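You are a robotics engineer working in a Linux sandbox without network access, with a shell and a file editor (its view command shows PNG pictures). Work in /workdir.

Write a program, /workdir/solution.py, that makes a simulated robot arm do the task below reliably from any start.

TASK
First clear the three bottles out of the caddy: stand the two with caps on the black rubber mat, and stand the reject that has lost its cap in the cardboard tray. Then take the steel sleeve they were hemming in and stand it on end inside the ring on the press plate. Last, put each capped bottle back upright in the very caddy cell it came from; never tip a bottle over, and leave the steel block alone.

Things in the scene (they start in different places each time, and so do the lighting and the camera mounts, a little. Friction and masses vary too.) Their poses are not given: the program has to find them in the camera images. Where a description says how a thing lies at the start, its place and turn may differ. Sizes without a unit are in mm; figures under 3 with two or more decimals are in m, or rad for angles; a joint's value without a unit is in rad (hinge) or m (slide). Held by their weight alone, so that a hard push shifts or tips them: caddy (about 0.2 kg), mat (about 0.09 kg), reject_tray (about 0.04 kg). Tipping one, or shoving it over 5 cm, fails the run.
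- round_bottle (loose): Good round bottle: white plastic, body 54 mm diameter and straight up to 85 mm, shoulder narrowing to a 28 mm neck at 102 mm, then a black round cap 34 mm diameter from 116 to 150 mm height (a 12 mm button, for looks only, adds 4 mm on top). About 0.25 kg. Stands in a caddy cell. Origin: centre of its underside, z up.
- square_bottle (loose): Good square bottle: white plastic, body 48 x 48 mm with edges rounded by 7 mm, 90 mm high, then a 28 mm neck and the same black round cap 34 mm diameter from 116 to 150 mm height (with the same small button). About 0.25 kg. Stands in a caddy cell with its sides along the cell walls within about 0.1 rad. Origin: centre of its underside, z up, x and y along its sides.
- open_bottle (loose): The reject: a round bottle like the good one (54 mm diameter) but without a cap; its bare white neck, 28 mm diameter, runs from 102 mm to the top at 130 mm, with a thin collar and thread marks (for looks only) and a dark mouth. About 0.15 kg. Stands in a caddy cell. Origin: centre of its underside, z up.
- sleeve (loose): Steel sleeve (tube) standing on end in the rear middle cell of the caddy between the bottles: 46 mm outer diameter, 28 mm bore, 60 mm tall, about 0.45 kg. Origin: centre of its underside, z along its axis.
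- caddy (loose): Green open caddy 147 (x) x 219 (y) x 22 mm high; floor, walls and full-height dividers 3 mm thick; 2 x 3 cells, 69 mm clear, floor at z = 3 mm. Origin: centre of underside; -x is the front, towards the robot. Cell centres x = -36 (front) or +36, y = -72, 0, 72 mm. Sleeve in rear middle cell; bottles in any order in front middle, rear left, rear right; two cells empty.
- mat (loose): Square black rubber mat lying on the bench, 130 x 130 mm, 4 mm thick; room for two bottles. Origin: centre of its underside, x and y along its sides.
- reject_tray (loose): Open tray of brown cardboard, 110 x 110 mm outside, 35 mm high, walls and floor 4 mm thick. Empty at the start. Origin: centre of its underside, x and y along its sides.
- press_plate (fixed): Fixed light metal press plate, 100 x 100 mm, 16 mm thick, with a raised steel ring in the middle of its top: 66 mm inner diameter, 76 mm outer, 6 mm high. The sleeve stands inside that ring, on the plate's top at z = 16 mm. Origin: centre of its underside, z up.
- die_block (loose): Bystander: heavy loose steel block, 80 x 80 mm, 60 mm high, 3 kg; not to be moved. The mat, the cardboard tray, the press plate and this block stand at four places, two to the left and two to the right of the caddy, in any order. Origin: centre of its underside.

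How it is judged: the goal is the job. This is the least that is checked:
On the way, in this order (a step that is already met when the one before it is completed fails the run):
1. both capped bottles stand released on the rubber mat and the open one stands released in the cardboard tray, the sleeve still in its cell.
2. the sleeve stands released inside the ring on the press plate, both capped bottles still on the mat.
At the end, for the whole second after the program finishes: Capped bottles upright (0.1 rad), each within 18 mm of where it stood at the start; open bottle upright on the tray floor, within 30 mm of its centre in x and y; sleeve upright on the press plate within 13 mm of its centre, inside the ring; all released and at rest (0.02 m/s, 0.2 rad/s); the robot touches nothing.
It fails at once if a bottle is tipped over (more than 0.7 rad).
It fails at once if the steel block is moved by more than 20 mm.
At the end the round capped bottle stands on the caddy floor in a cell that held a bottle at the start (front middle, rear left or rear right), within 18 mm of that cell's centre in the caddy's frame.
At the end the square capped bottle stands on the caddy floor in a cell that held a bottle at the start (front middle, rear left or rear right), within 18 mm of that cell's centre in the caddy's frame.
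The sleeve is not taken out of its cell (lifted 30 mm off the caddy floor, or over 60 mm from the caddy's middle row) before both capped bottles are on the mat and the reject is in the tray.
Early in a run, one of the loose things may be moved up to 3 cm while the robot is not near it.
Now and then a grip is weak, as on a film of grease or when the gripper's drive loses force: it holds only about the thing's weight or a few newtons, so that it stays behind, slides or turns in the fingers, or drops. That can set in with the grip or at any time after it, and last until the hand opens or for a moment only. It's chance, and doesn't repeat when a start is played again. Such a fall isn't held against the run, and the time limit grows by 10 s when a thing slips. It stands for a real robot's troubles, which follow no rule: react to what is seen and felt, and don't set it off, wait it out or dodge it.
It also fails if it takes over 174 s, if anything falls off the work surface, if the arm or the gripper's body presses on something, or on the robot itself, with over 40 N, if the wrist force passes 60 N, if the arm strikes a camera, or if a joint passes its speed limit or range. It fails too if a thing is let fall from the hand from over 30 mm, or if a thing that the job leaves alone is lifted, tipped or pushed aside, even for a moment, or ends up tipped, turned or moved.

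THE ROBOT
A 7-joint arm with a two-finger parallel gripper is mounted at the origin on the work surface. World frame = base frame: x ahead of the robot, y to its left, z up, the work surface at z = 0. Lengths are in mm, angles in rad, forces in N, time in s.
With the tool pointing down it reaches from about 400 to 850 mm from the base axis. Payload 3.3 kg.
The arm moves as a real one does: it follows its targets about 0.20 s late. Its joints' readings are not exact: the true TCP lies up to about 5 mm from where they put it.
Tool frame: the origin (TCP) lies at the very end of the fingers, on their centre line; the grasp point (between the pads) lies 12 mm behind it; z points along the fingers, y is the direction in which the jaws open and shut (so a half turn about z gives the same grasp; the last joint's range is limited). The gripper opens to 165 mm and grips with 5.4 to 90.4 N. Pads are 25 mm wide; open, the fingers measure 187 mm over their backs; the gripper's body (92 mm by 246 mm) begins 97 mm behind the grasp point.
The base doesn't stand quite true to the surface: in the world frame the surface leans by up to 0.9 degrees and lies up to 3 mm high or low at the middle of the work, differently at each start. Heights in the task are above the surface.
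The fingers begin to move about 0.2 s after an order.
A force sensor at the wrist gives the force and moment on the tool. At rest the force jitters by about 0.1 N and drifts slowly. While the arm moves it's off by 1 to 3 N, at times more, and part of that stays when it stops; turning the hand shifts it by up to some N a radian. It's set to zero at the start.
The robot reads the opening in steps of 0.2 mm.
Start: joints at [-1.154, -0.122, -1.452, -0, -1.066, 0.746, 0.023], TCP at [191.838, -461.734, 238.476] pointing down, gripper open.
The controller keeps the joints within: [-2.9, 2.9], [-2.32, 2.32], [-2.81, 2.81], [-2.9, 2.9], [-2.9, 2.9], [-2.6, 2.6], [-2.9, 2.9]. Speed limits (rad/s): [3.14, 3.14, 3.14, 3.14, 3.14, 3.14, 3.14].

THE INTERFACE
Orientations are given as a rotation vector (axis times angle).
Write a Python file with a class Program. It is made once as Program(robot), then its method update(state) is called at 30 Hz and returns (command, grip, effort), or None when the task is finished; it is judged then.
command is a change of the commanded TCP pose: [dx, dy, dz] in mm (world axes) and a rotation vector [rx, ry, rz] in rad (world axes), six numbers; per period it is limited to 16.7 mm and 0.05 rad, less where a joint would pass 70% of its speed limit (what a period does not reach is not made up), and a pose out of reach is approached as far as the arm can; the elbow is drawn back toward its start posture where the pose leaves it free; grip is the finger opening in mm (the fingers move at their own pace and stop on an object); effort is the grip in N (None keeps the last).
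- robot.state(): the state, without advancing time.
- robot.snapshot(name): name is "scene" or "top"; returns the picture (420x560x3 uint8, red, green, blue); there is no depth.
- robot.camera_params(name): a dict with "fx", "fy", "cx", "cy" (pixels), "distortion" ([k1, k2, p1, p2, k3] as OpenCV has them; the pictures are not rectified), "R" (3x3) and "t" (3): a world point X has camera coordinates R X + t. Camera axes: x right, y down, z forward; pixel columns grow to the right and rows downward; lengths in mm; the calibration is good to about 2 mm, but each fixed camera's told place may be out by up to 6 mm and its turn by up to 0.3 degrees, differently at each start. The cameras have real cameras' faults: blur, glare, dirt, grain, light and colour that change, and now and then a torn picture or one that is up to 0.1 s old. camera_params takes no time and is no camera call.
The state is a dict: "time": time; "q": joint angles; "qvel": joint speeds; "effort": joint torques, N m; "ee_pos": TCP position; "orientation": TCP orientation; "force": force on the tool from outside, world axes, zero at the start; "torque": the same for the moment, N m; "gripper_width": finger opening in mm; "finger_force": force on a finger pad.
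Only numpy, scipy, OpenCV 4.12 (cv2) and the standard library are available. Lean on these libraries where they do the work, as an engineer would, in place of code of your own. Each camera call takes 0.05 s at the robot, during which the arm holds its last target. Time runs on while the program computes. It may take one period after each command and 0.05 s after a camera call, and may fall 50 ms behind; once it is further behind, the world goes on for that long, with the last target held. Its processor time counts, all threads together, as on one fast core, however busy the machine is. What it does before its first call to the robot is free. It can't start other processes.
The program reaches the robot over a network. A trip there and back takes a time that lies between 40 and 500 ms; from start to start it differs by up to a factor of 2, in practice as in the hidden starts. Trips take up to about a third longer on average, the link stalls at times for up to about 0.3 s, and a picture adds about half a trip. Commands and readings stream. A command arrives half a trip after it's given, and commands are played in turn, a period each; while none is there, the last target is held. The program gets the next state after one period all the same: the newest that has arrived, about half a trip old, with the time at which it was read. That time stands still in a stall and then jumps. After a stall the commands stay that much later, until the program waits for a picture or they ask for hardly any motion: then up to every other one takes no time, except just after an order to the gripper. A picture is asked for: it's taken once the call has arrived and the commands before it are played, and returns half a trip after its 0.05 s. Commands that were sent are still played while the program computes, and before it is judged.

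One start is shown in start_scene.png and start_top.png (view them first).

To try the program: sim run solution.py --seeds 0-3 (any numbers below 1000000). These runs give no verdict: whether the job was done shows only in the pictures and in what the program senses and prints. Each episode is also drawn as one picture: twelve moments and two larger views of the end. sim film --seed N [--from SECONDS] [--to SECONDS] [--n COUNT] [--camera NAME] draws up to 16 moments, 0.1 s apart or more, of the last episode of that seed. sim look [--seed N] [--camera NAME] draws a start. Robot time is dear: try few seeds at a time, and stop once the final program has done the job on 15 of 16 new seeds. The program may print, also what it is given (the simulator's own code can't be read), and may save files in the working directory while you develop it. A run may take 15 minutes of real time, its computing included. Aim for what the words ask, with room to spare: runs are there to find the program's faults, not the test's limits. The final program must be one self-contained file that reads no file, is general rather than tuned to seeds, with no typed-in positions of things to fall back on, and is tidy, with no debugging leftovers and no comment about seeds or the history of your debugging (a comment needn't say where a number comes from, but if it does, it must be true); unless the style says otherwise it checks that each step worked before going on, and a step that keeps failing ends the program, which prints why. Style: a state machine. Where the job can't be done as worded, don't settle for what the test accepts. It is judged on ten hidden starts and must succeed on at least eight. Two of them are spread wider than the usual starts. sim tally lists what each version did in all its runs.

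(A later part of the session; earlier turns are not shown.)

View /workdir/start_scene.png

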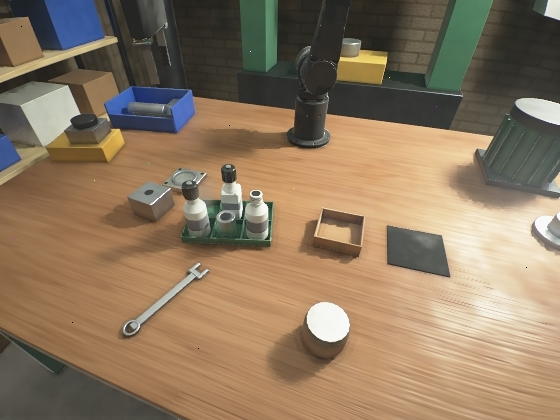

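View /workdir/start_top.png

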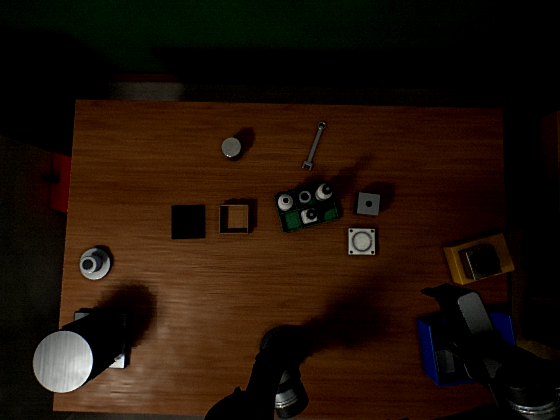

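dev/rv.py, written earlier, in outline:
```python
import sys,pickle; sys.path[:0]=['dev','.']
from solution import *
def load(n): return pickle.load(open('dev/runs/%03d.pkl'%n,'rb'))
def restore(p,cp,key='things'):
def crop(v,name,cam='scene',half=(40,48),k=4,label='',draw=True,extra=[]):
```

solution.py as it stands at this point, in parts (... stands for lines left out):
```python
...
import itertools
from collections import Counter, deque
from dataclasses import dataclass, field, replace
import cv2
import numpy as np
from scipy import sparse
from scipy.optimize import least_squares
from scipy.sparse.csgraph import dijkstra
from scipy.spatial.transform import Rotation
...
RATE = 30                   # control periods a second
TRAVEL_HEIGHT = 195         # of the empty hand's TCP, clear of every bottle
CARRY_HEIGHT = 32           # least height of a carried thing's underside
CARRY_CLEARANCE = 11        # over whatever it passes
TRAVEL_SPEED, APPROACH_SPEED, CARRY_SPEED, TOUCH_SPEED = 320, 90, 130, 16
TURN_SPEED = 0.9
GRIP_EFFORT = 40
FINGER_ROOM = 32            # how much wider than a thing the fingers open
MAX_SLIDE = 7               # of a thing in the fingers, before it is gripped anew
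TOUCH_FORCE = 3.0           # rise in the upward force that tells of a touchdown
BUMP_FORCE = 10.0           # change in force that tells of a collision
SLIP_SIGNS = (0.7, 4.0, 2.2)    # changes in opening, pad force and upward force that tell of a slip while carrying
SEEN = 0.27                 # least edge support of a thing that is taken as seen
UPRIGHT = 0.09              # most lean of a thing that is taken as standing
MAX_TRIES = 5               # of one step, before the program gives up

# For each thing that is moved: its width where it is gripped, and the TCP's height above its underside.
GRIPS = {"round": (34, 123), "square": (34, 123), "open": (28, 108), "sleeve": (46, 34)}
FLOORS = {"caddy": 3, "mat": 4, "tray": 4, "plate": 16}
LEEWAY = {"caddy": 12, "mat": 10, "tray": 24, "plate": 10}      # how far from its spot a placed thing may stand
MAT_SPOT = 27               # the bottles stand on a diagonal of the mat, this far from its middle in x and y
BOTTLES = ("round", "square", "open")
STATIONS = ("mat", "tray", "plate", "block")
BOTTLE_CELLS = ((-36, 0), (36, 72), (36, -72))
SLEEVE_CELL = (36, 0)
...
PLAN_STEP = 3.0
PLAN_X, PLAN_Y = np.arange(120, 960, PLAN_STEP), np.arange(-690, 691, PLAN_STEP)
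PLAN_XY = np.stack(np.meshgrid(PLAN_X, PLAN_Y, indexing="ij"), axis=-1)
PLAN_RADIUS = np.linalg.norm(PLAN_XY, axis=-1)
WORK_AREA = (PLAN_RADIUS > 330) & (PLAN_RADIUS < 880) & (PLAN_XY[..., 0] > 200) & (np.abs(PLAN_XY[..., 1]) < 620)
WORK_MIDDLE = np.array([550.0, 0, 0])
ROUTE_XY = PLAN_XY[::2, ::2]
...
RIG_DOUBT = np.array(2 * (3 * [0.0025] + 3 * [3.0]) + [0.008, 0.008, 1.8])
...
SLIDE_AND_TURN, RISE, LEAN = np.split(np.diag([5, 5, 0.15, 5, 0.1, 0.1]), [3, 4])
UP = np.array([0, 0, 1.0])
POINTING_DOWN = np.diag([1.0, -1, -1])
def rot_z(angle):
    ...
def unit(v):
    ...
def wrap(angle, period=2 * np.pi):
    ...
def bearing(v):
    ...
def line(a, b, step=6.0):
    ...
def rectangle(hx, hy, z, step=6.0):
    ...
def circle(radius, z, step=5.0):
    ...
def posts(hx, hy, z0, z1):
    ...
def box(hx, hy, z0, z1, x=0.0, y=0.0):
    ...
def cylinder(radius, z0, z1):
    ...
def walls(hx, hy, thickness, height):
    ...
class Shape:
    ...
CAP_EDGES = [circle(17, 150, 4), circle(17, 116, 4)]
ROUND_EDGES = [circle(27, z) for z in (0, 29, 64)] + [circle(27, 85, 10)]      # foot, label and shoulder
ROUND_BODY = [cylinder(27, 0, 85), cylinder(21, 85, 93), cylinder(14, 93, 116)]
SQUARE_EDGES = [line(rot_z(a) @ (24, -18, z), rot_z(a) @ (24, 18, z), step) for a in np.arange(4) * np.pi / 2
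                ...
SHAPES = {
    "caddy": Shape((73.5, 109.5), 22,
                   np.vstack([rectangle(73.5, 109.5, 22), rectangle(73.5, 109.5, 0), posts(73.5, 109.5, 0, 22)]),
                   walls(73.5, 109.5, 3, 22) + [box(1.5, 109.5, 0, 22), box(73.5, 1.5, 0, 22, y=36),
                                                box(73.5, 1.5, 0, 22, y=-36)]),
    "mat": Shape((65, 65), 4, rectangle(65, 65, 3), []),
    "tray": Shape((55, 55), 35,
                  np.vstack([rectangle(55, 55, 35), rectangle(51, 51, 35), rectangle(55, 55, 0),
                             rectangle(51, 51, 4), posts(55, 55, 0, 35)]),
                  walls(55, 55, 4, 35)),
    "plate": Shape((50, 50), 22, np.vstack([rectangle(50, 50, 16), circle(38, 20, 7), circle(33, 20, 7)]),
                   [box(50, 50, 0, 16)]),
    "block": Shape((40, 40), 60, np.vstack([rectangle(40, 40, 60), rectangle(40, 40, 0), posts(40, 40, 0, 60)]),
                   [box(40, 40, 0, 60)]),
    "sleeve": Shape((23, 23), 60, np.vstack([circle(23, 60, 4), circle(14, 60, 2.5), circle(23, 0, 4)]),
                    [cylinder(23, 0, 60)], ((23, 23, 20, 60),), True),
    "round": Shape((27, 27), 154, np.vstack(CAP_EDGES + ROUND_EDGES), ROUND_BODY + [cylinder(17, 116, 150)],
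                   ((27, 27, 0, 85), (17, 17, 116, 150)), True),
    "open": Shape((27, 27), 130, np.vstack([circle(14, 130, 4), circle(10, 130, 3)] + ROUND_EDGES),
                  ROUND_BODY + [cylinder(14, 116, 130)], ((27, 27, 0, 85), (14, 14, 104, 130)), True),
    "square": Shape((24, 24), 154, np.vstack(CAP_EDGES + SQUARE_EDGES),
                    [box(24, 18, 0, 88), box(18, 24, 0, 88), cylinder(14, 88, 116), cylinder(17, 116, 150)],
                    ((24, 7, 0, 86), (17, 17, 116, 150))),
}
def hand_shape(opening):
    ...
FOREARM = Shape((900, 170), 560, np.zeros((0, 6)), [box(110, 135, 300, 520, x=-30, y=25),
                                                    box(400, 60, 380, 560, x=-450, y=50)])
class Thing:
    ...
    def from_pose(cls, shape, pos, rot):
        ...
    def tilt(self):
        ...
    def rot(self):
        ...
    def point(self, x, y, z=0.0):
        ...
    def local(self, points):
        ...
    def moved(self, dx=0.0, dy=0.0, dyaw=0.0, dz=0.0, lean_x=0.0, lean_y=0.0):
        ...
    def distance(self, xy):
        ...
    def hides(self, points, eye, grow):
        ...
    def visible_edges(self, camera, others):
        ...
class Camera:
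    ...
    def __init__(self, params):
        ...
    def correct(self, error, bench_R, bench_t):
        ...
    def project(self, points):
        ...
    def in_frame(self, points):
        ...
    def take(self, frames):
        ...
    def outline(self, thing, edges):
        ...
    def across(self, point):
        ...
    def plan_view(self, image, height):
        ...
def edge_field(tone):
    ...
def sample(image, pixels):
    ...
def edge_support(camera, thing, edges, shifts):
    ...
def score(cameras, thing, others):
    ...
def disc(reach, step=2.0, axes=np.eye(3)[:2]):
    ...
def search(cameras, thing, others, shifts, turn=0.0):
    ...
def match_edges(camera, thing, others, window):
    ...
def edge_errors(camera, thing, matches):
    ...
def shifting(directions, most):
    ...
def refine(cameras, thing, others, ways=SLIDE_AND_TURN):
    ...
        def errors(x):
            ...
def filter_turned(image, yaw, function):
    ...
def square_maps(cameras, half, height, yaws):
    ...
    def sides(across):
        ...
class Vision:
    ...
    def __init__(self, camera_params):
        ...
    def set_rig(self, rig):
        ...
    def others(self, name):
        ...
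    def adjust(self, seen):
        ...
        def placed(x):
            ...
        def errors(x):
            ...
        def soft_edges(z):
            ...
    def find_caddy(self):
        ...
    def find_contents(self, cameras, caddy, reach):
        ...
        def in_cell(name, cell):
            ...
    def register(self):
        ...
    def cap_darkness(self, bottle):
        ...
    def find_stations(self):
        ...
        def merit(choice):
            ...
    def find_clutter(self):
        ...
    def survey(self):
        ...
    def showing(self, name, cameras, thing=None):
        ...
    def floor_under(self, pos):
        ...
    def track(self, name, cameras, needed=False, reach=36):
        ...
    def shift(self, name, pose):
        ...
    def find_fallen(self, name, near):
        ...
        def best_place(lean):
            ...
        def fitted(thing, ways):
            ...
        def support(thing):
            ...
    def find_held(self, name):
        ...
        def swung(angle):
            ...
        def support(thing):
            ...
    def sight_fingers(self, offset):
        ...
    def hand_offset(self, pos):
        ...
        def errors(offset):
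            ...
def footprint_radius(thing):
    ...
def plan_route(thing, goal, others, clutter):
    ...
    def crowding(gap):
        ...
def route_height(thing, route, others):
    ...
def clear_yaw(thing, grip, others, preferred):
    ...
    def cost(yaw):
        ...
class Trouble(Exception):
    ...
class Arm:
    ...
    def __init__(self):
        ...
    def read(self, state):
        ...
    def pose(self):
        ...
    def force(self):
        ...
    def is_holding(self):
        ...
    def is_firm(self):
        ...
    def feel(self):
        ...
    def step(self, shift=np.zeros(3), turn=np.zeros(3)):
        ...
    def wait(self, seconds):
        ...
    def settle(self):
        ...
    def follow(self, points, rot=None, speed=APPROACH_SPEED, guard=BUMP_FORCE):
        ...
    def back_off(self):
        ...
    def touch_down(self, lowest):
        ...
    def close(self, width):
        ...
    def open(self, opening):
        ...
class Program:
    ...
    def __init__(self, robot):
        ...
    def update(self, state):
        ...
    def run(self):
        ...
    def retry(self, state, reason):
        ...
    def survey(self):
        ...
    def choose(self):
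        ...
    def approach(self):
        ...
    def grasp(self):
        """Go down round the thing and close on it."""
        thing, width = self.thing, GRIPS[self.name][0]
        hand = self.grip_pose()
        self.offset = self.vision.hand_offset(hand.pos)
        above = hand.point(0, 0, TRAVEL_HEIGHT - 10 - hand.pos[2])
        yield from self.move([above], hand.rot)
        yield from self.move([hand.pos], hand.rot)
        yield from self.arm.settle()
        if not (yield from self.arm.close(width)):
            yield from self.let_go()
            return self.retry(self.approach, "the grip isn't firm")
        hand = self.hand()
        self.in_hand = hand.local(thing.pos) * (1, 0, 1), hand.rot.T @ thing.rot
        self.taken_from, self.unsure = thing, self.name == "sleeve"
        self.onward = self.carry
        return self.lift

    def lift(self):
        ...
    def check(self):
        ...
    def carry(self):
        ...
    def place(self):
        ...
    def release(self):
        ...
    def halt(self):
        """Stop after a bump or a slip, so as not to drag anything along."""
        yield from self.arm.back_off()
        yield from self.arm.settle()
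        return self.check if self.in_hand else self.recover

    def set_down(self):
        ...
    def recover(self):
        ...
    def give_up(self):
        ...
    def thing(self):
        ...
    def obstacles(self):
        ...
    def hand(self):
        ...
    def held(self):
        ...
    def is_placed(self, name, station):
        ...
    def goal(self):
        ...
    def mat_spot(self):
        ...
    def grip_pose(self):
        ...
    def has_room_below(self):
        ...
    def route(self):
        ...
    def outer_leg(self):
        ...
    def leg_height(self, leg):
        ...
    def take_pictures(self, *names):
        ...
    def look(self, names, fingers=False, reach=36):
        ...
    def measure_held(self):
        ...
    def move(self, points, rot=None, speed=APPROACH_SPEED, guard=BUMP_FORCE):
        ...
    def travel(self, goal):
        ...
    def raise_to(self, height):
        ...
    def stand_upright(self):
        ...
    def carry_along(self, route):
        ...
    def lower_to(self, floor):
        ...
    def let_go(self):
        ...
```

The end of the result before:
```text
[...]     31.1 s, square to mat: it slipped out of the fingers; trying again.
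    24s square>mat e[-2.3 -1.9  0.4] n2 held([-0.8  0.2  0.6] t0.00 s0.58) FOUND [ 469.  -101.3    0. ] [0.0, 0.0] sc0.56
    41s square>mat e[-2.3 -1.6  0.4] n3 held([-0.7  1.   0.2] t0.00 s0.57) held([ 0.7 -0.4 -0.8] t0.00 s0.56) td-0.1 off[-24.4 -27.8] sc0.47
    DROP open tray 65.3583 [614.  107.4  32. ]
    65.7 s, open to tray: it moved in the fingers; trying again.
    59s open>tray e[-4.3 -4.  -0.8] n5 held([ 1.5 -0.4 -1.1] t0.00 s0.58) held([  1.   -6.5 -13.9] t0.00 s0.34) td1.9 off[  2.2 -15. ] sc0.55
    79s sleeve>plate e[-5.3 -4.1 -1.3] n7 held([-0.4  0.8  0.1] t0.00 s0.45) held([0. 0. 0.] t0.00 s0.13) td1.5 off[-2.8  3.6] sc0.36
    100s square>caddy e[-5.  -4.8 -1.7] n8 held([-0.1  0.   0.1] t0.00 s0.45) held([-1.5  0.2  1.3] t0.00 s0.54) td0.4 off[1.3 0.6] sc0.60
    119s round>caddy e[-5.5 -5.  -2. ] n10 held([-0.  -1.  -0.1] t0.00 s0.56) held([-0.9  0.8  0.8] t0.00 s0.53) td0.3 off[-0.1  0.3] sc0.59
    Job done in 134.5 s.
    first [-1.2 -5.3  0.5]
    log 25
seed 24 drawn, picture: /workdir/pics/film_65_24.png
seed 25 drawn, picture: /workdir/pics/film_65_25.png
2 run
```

```bash
cd /workdir; python3 - <<'E'
s=open('solution.py').read()
a='''        return self.check if self.in_hand else self.recover'''
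s=s.replace(a,'''        self.onward = self.carry
'''+a).replace('MAX_TRIES = 5               # of one step, before','MAX_TRIES = 6               # failed steps in moving one thing, before')
open('solution.py','w').write(s)
import sys; sys.path[:0]=['dev','.']
from rv import *
ims=[]
for n,pat in ((25,('sl',)),(24,('sl',)),(26,('sl',))):
    log,pics,cp=load(n)
    for p in [p for p in pics if p['tag'][5:] in pat]:
        v=restore(p,cp); ims.append(crop(v,p['name'],'scene',(40,40),4,label='%d %s'%(n,p['tag'])))
log,pics,cp=load(25); p=pics[1]; v=restore(p,cp); v.things['h']=Thing(Shape((1,1),40,v.arm[0].shape.edges,[]),v.arm[0].pos,v.arm[0].yaw); ims.append(crop(v,'h','scene',(40,40),4,draw=0))
sheet(ims)
E
```

View /workdir/dev/z.png

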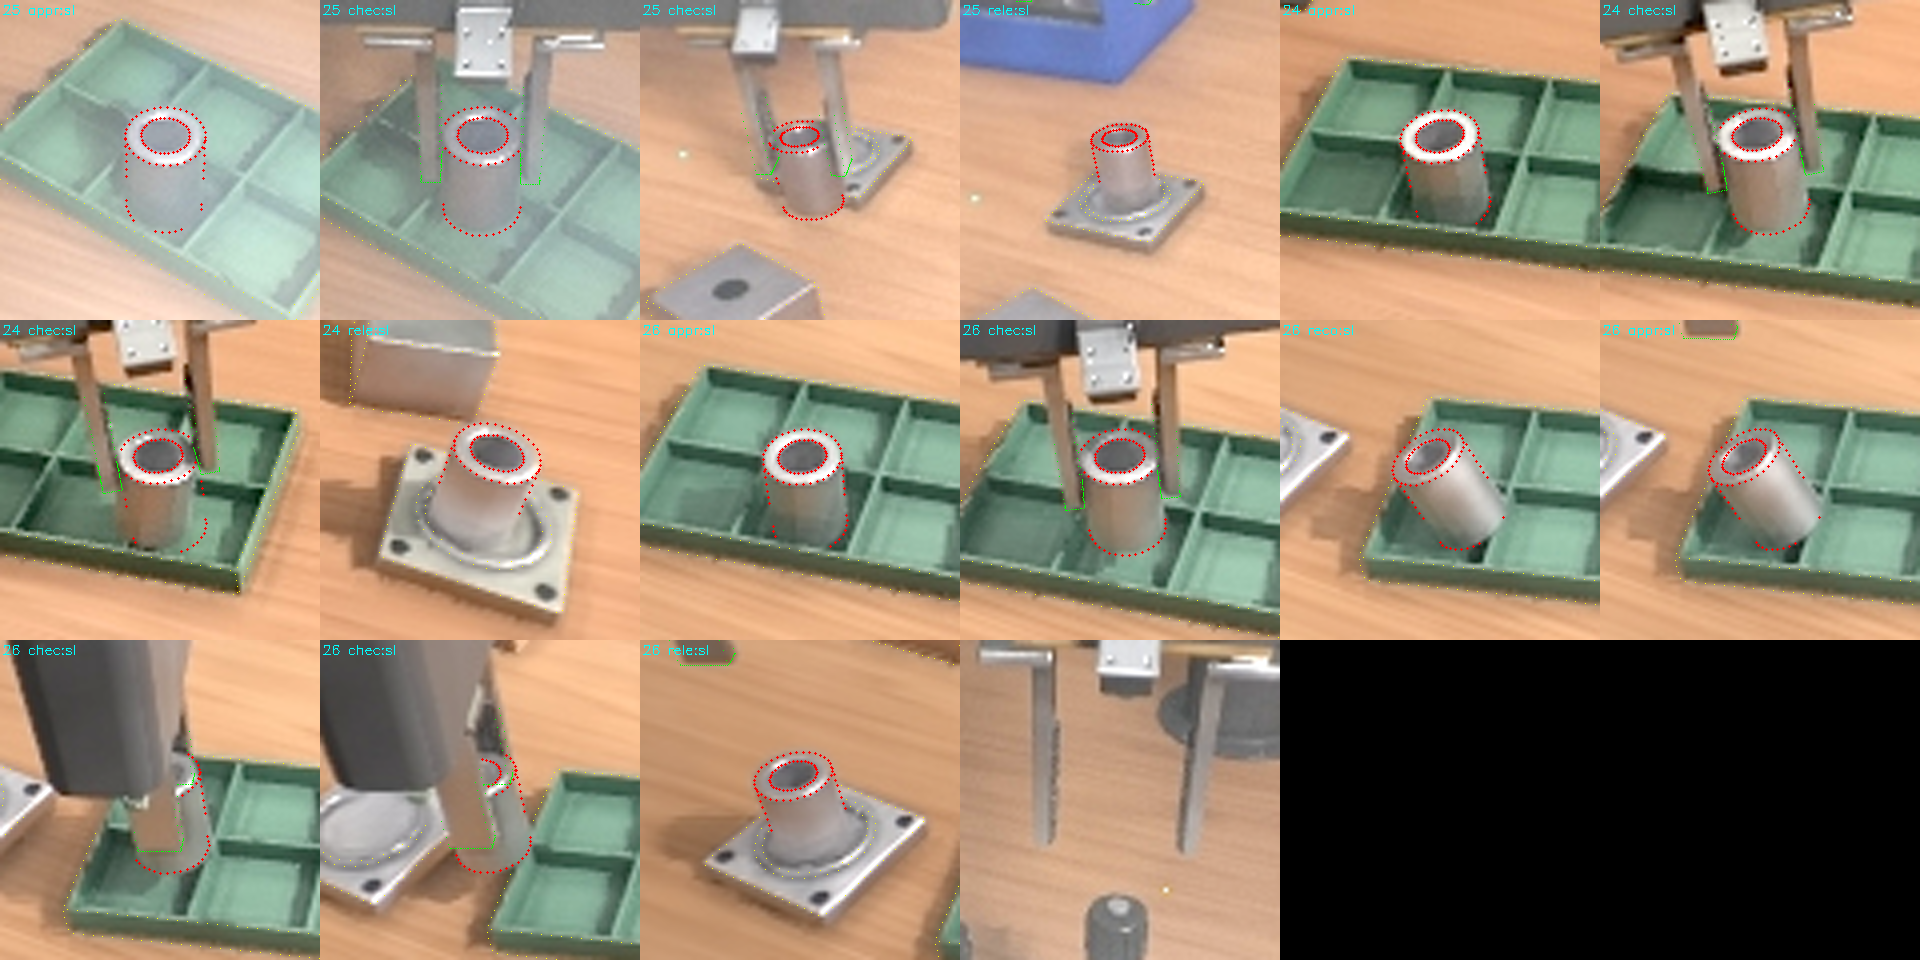

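```bash
cd /workdir; python3 - <<'E'
import sys; sys.path[:0]=['dev','.']
from rv import *
for n in (25,17,24):
  log,pics,cp=load(n)
  for p in pics:
    if p['tag'][:4]!='appr': continue
    v=restore(p,cp); c=v.cameras['scene']; h=v.arm[0]; ax=c.across(h.pos)
    off=h.pos-(p['st']['ee_pos']-v.bench_t)@v.bench_R
    f=search([c],h,[],disc(12,1.,ax))
    e=h.shape.edges; along=unit(np.diff(c.project(h.pos+np.outer((0,9),UP)),axis=0))[0]
    ends=replace(h.shape,edges=e[np.abs(c.outline(h,e)[1]@along)>.5])
    t=search([c],replace(f,shape=ends),[],np.outer(np.arange(-9,9.1,.5)-(f.pos[2]-h.pos[2]),UP))
    g=refine([c],replace(t,shape=h.shape),[],shifting(ax[:1],2))
    print(n,p['tag'],ax@(off+f.pos-h.pos),'%.2f'%score([c],f,[]),ax@(off+g.pos-h.pos),'%.2f %.2f'%(score([c],g,[]),score([c],t,[])),len(t.visible_edges(c,[])),len(f.visible_edges(c,[])))
E
```

```text
25 appr:ro [-3. 10.] 0.47 [-2.65 -4.31] 0.28 0.25 22 136
25 appr:sq [0. 5.] 0.54 [-0.16  2.08] 0.50 0.31 22 136
25 appr:sq [ 0.52 13.76] 0.49 [-0.06  2.45] 0.43 0.23 22 138
25 appr:op [-4.03  4.97] 0.59 [-3.86  3.22] 0.58 0.40 22 135
25 appr:sl [-2.12  4.71] 0.56 [-1.97  3.46] 0.54 0.38 22 134
25 appr:sq [-6.14  3.32] 0.55 [-6.    0.44] 0.50 0.42 22 139
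25 appr:ro [-6.4  2.7] 0.58 [-6.61  0.32] 0.55 0.37 22 138
17 appr:sq [2. 4.] 0.62 [1.38 1.08] 0.58 0.49 22 136
17 appr:ro [2.31 1.86] 0.53 [2.63 0.68] 0.52 0.37 22 138
17 appr:op [1.93 2.94] 0.68 [2.11 1.65] 0.66 0.45 22 136
17 appr:sl [1.99 2.12] 0.58 [2.36 1.84] 0.59 0.33 22 135
17 appr:ro [5.38 1.89] 0.37 [5.38 1.01] 0.36 0.38 51 133
17 appr:sq [3.75 9.91] 0.37 [ 5.75 -5.89] 0.17 0.24 22 143
24 appr:op [-0.  6.] 0.64 [-0.39  3.66] 0.61 0.38 22 138
24 appr:ro [2.91 5.32] 0.42 [1.41 3.87] 0.39 0.30 22 137
24 appr:ro [2.15 5.61] 0.54 [2.31 3.12] 0.48 0.44 22 139
24 appr:sq [-0.24  5.74] 0.66 [-0.1   3.56] 0.64 0.41 22 135
24 appr:sl [-0.42 14.46] 0.52 [0.58 3.4 ] 0.43 0.31 22 135
24 appr:sq [2.92 0.06] 0.29 [ 1.94 -1.06] 0.29 0.25 76 130
24 appr:ro [2.5  5.93] 0.33 [ 3.18 -0.83] 0.23 0.45 22 142
```

```bash
cd /workdir; awk 'length>120{print FILENAME": "FNR}' solution.py; python3 - <<'E'
import re,ast
s=open('solution.py').read()
t=ast.parse(s)
names=[n.name for n in ast.walk(t) if isinstance(n,(ast.FunctionDef,ast.ClassDef))]+re.findall(r'\b[A-Z][A-Z_]{3,}\b',s)
print('unused',[n for n in set(names) if len(re.findall(r'\b'+n+r'\b',s))<2])
E
grep -n -i "seed\|debug\|open(" solution.py; sed -n '/^class Shape/,/^def edge_support/p' solution.py | sed -n '1,12p;40,75p'; sim run solution.py --seeds 100-103
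```

```text
unused ['BORDER_REPLICATE', 'MORPH_OPEN']
892:    def open(self, opening):
1256:        yield from self.arm.open(GRIPS[self.name][0] + FINGER_ROOM)
class Shape:
    half: tuple                 # half extents of the footprint
    height: float
    edges: np.ndarray           # edges fixed to the thing
    solids: list                # what hides edges
    flanks: tuple = ()          # rounded uprights, whose outline depends on the view: (half width, radius, z0, z1)
    round: bool = False


CAP_EDGES = [circle(17, 150, 4), circle(17, 116, 4)]
ROUND_EDGES = [circle(27, z) for z in (0, 29, 64)] + [circle(27, 85, 10)]      # foot, label and shoulder
ROUND_BODY = [cylinder(27, 0, 85), cylinder(21, 85, 93), cylinder(14, 93, 116)]

def hand_shape(opening):
    """The hand, with its origin at the TCP, z up and the jaws along y."""
    middle = opening / 2 + 5.5
    finger = np.vstack([rectangle(12.5, 5.5, 0, 1.0), posts(12.5, 5.5, 0, 55)])
    return Shape((50, 123), 420, np.vstack([finger + (0, y, 0, 0, 0, 0) for y in (-middle, middle)]),
                 [box(12.5, 5.5, 0, 109, y=y) for y in (-middle, middle)]
                 + [box(30, 123, 109, 225), box(46, 20, 109, 150), cylinder(50, 225, 420)])


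# Generous bounds of the wrist and forearm, with the origin at the TCP and x away from the base.
FOREARM = Shape((900, 170), 560, np.zeros((0, 6)), [box(110, 135, 300, 520, x=-30, y=25),
                                                    box(400, 60, 380, 560, x=-450, y=50)])


@dataclass
class Thing:
    shape: Shape
    pos: np.ndarray
    yaw: float = 0.0
    lean: np.ndarray = field(default_factory=lambda: np.zeros(2))    # angle and direction in which its z axis leans

    @classmethod
    def from_pose(cls, shape, pos, rot):
        thing = cls(shape, pos, 0.0, unit(rot[:2, 2]) * np.arccos(min(rot[2, 2], 1)))
        thing.yaw = bearing(thing.rot.T @ rot[:, 0])
        return thing

    @property
    def tilt(self):
        return np.linalg.norm(self.lean)

    @property
    def rot(self):
        if not self.lean.any():
            return rot_z(self.yaw)
seed 100: ran (123.71 s, 5.86 s of it while the program computed)
  peaks (forces smoothed over 0.04 s; joint_speed as a share of its limit): {'wrist_N': 18.03, 'joint_speed': 0.28}
  printed:
    Job done in 122.3 s.
seed 101: ran (114.12 s, 5.76 s of it while the program computed)
  peaks (forces smoothed over 0.04 s; joint_speed as a share of its limit): {'wrist_N': 19.0, 'joint_speed': 0.26}
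  printed:
    Job done in 112.8 s.
seed 102: ran (114.45 s, 5.35 s of it while the program computed)
  peaks (forces smoothed over 0.04 s; joint_speed as a share of its limit): {'wrist_N': 11.07, 'joint_speed': 0.24}
  printed:
    Job done in 113.1 s.
seed 103: ran (118.55 s, 5.66 s of it while the program computed)
  peaks (forces smoothed over 0.04 s; joint_speed as a share of its limit): {'wrist_N': 19.48, 'joint_speed': 0.24}
  printed:
    Job done in 117.2 s.
seed 100 drawn, picture: /workdir/pics/film_69_100.png
seed 101 drawn, picture: /workdir/pics/film_69_101.png
seed 102 drawn, picture: /workdir/pics/film_69_102.png
seed 103 drawn, picture: /workdir/pics/film_69_103.png
4 run
```

```bash
cd /workdir; sim run solution.py --seeds 104-107 | grep -v drawn; cat > dev/ends.py <<'E'
import cv2,glob,sys,numpy as np,os
rows=[]
for s in range(int(sys.argv[1]),int(sys.argv[2])+1):
    im=cv2.imread(max(glob.glob('pics/film_*_%d.png'%s),key=os.path.getmtime))
    a=cv2.resize(im[65:170,45:265],(440,210),interpolation=cv2.INTER_CUBIC); b=im[805:1015,690:1130].copy()
    cv2.putText(a,'%d start'%s,(3,14),0,.5,(255,255,0)); cv2.putText(b,'end',(3,14),0,.5,(255,255,0)); rows.append(np.hstack([a,b]))
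cv2.imwrite('dev/z.png',np.vstack([np.hstack(rows[i:i+2]) for i in range(0,len(rows),2)]))
E
python3 dev/ends.py 100 107; sim tally | tail -2
```

View /workdir/dev/z.png

```text
seed 104: ran (123.5 s, 7.49 s of it while the program computed)
  peaks (forces smoothed over 0.04 s; joint_speed as a share of its limit): {'wrist_N': 18.88, 'joint_speed': 0.28}
  printed:
    Job done in 122.2 s.
seed 105: ran (123.18 s, 6.74 s of it while the program computed)
  peaks (forces smoothed over 0.04 s; joint_speed as a share of its limit): {'wrist_N': 17.34, 'joint_speed': 0.43}
  printed:
    Job done in 121.8 s.
seed 106: ran (120.84 s, 6.72 s of it while the program computed)
  peaks (forces smoothed over 0.04 s; joint_speed as a share of its limit): {'wrist_N': 18.29, 'joint_speed': 0.22}
  printed:
    Job done in 119.5 s.
seed 107: ran (111.36 s, 5.95 s of it while the program computed)
  peaks (forces smoothed over 0.04 s; joint_speed as a share of its limit): {'wrist_N': 18.58, 'joint_speed': 0.3}
  printed:
    Job done in 110.0 s.
4 run
version 12, dev/dropped.py: 3 runs, on seeds 20,24-25; peak wrist force 25 N, highest fall 19 mm, largest shift of a thing to be left alone 22 mm
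version 13, solution.py as it stands: 8 runs, on seeds 100-107; peak wrist force 20 N, highest fall 0 mm, largest shift of a thing to be left alone 8 mm
```

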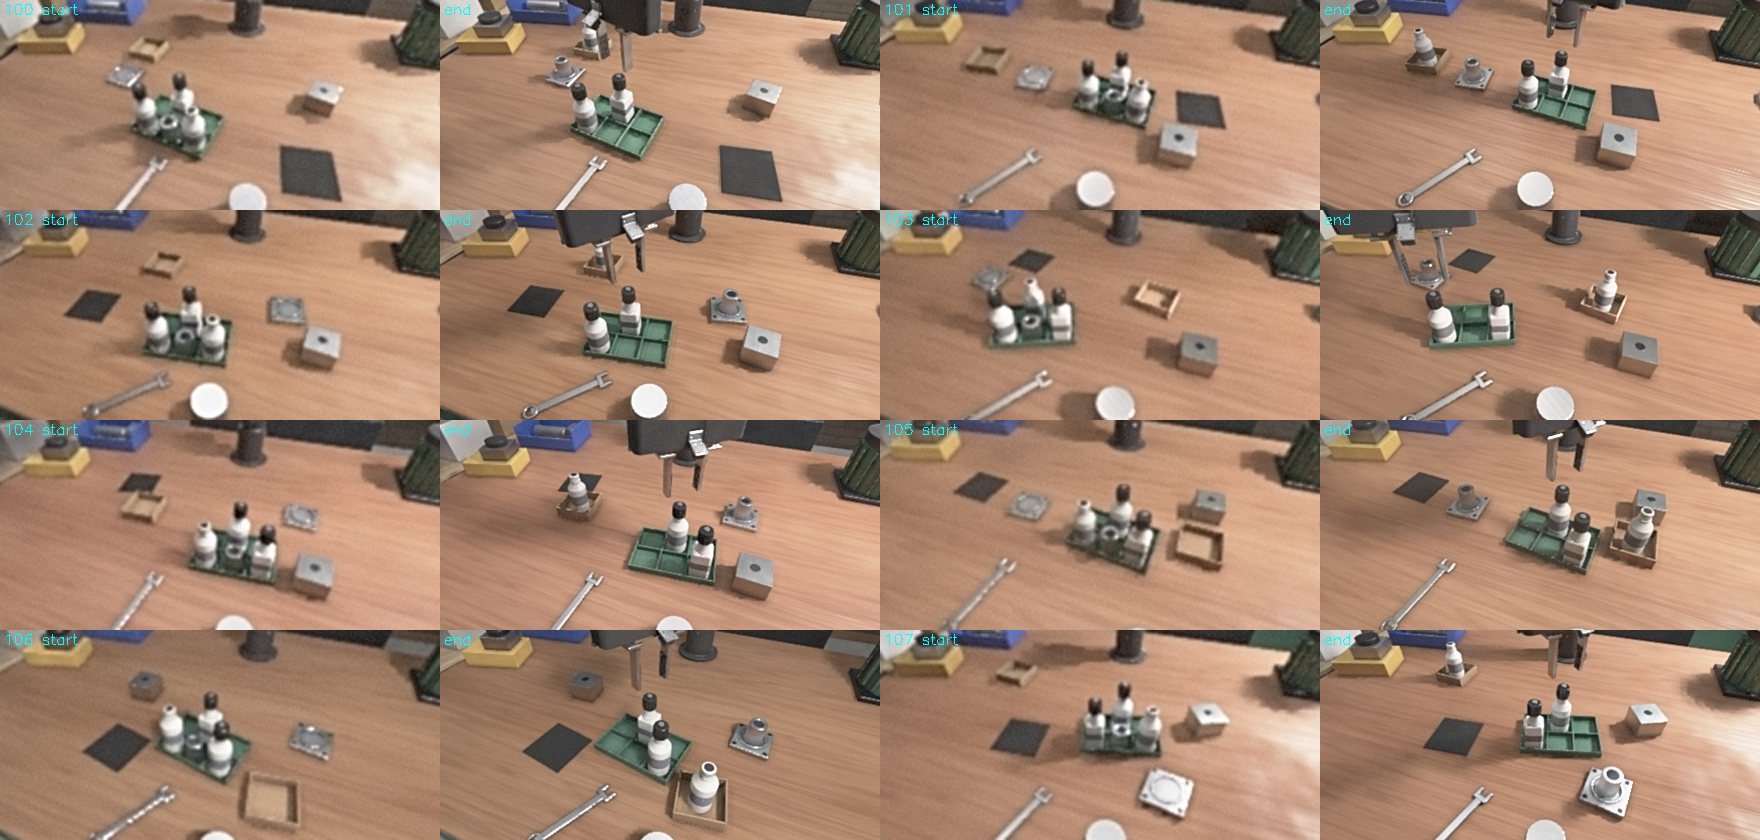

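```bash
cd /workdir; sim run solution.py --seeds 108-111 | grep -v drawn; sim run solution.py --seeds 112-115 | grep -v drawn; python3 dev/ends.py 108 115; sim tally | tail -1
```

View /workdir/dev/z.png

```text
seed 108: ran (119.51 s, 6.15 s of it while the program computed)
  peaks (forces smoothed over 0.04 s; joint_speed as a share of its limit): {'wrist_N': 17.71, 'joint_speed': 0.28}
  printed:
    Job done in 118.2 s.
seed 109: ran (138.42 s, 7.37 s of it while the program computed)
  peaks (forces smoothed over 0.04 s; joint_speed as a share of its limit): {'wrist_N': 15.16, 'joint_speed': 0.27}
  printed:
    11.4 s, open to tray: it slipped out of the fingers; trying again.
    Job done in 137.0 s.
seed 110: ran (126.16 s, 6.61 s of it while the program computed)
  peaks (forces smoothed over 0.04 s; joint_speed as a share of its limit): {'wrist_N': 12.25, 'joint_speed': 0.26}
  printed:
    65.3 s, sleeve to plate: the grip is poor (slid 29 mm, leans 0.00); trying again.
    65.9 s, sleeve to plate: it slipped out of the fingers; trying again.
    Job done in 124.8 s.
seed 111: ran (117.02 s, 5.96 s of it while the program computed)
  peaks (forces smoothed over 0.04 s; joint_speed as a share of its limit): {'wrist_N': 23.87, 'joint_speed': 0.24}
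  printed:
    Job done in 115.7 s.
4 run
seed 112: ran (121.2 s, 5.19 s of it while the program computed)
  peaks (forces smoothed over 0.04 s; joint_speed as a share of its limit): {'wrist_N': 19.44, 'joint_speed': 0.27}
  printed:
    Job done in 119.8 s.
seed 113: ran (113.36 s, 5.16 s of it while the program computed)
  peaks (forces smoothed over 0.04 s; joint_speed as a share of its limit): {'wrist_N': 23.2, 'joint_speed': 0.22}
  printed:
    Job done in 112.0 s.
seed 114: ran (120.1 s, 5.69 s of it while the program computed)
  peaks (forces smoothed over 0.04 s; joint_speed as a share of its limit): {'wrist_N': 16.11, 'joint_speed': 0.21}
  printed:
    Job done in 118.7 s.
seed 115: ran (121.97 s, 5.78 s of it while the program computed)
  peaks (forces smoothed over 0.04 s; joint_speed as a share of its limit): {'wrist_N': 21.48, 'joint_speed': 0.27}
  printed:
    Job done in 120.6 s.
4 run
version 13, solution.py as it stands: 16 runs, on seeds 100-115; peak wrist force 24 N, highest fall 1 mm, largest shift of a thing to be left alone 8 mm
```

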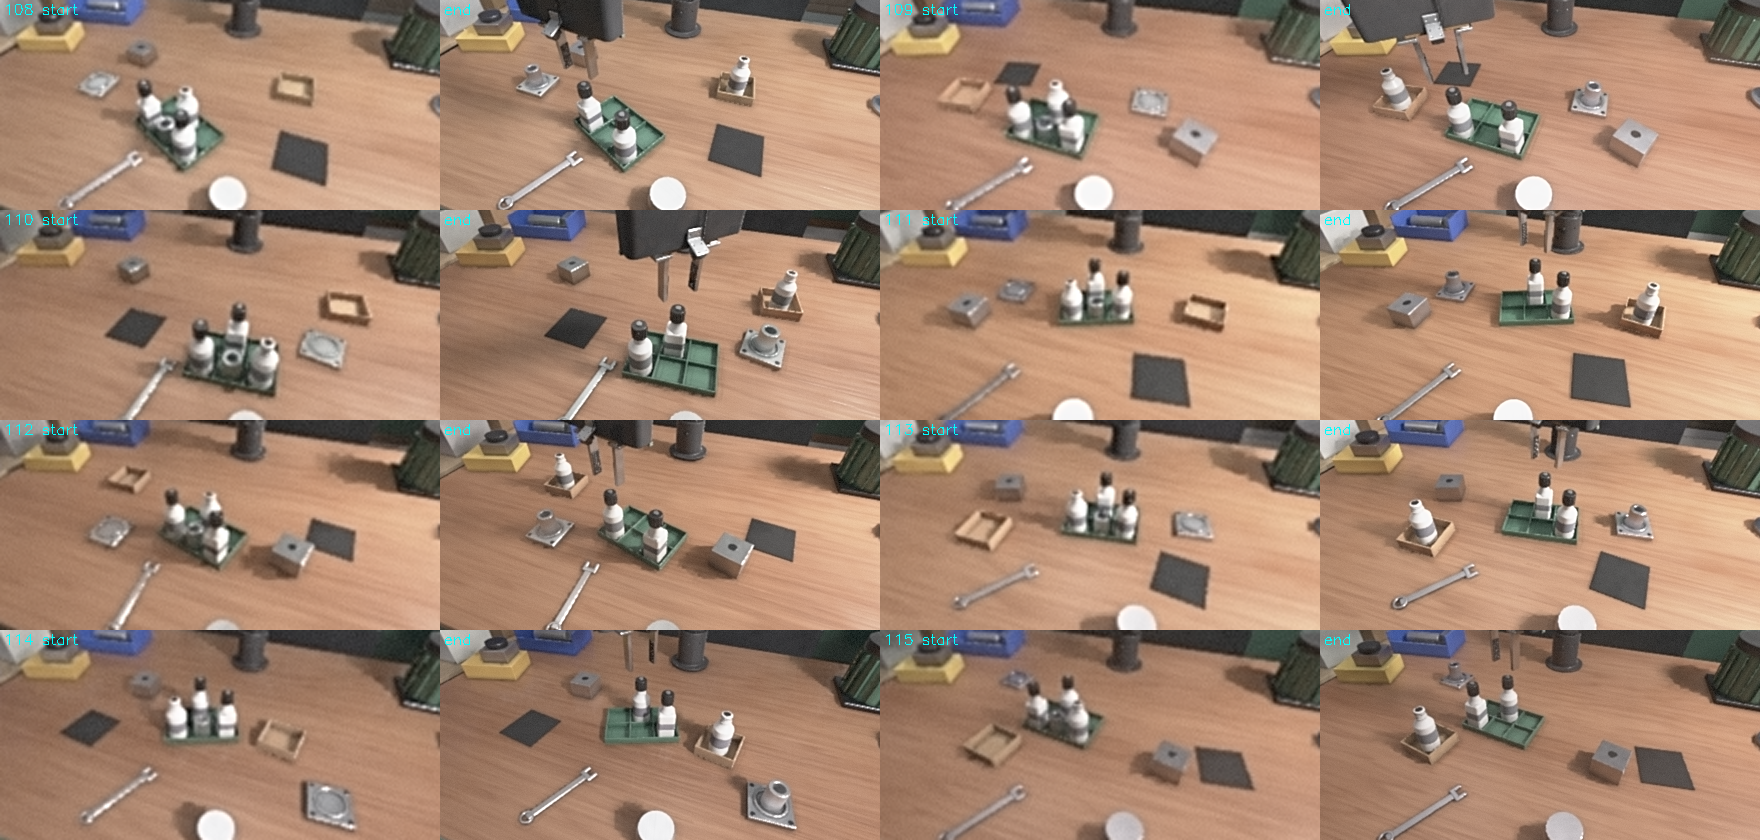

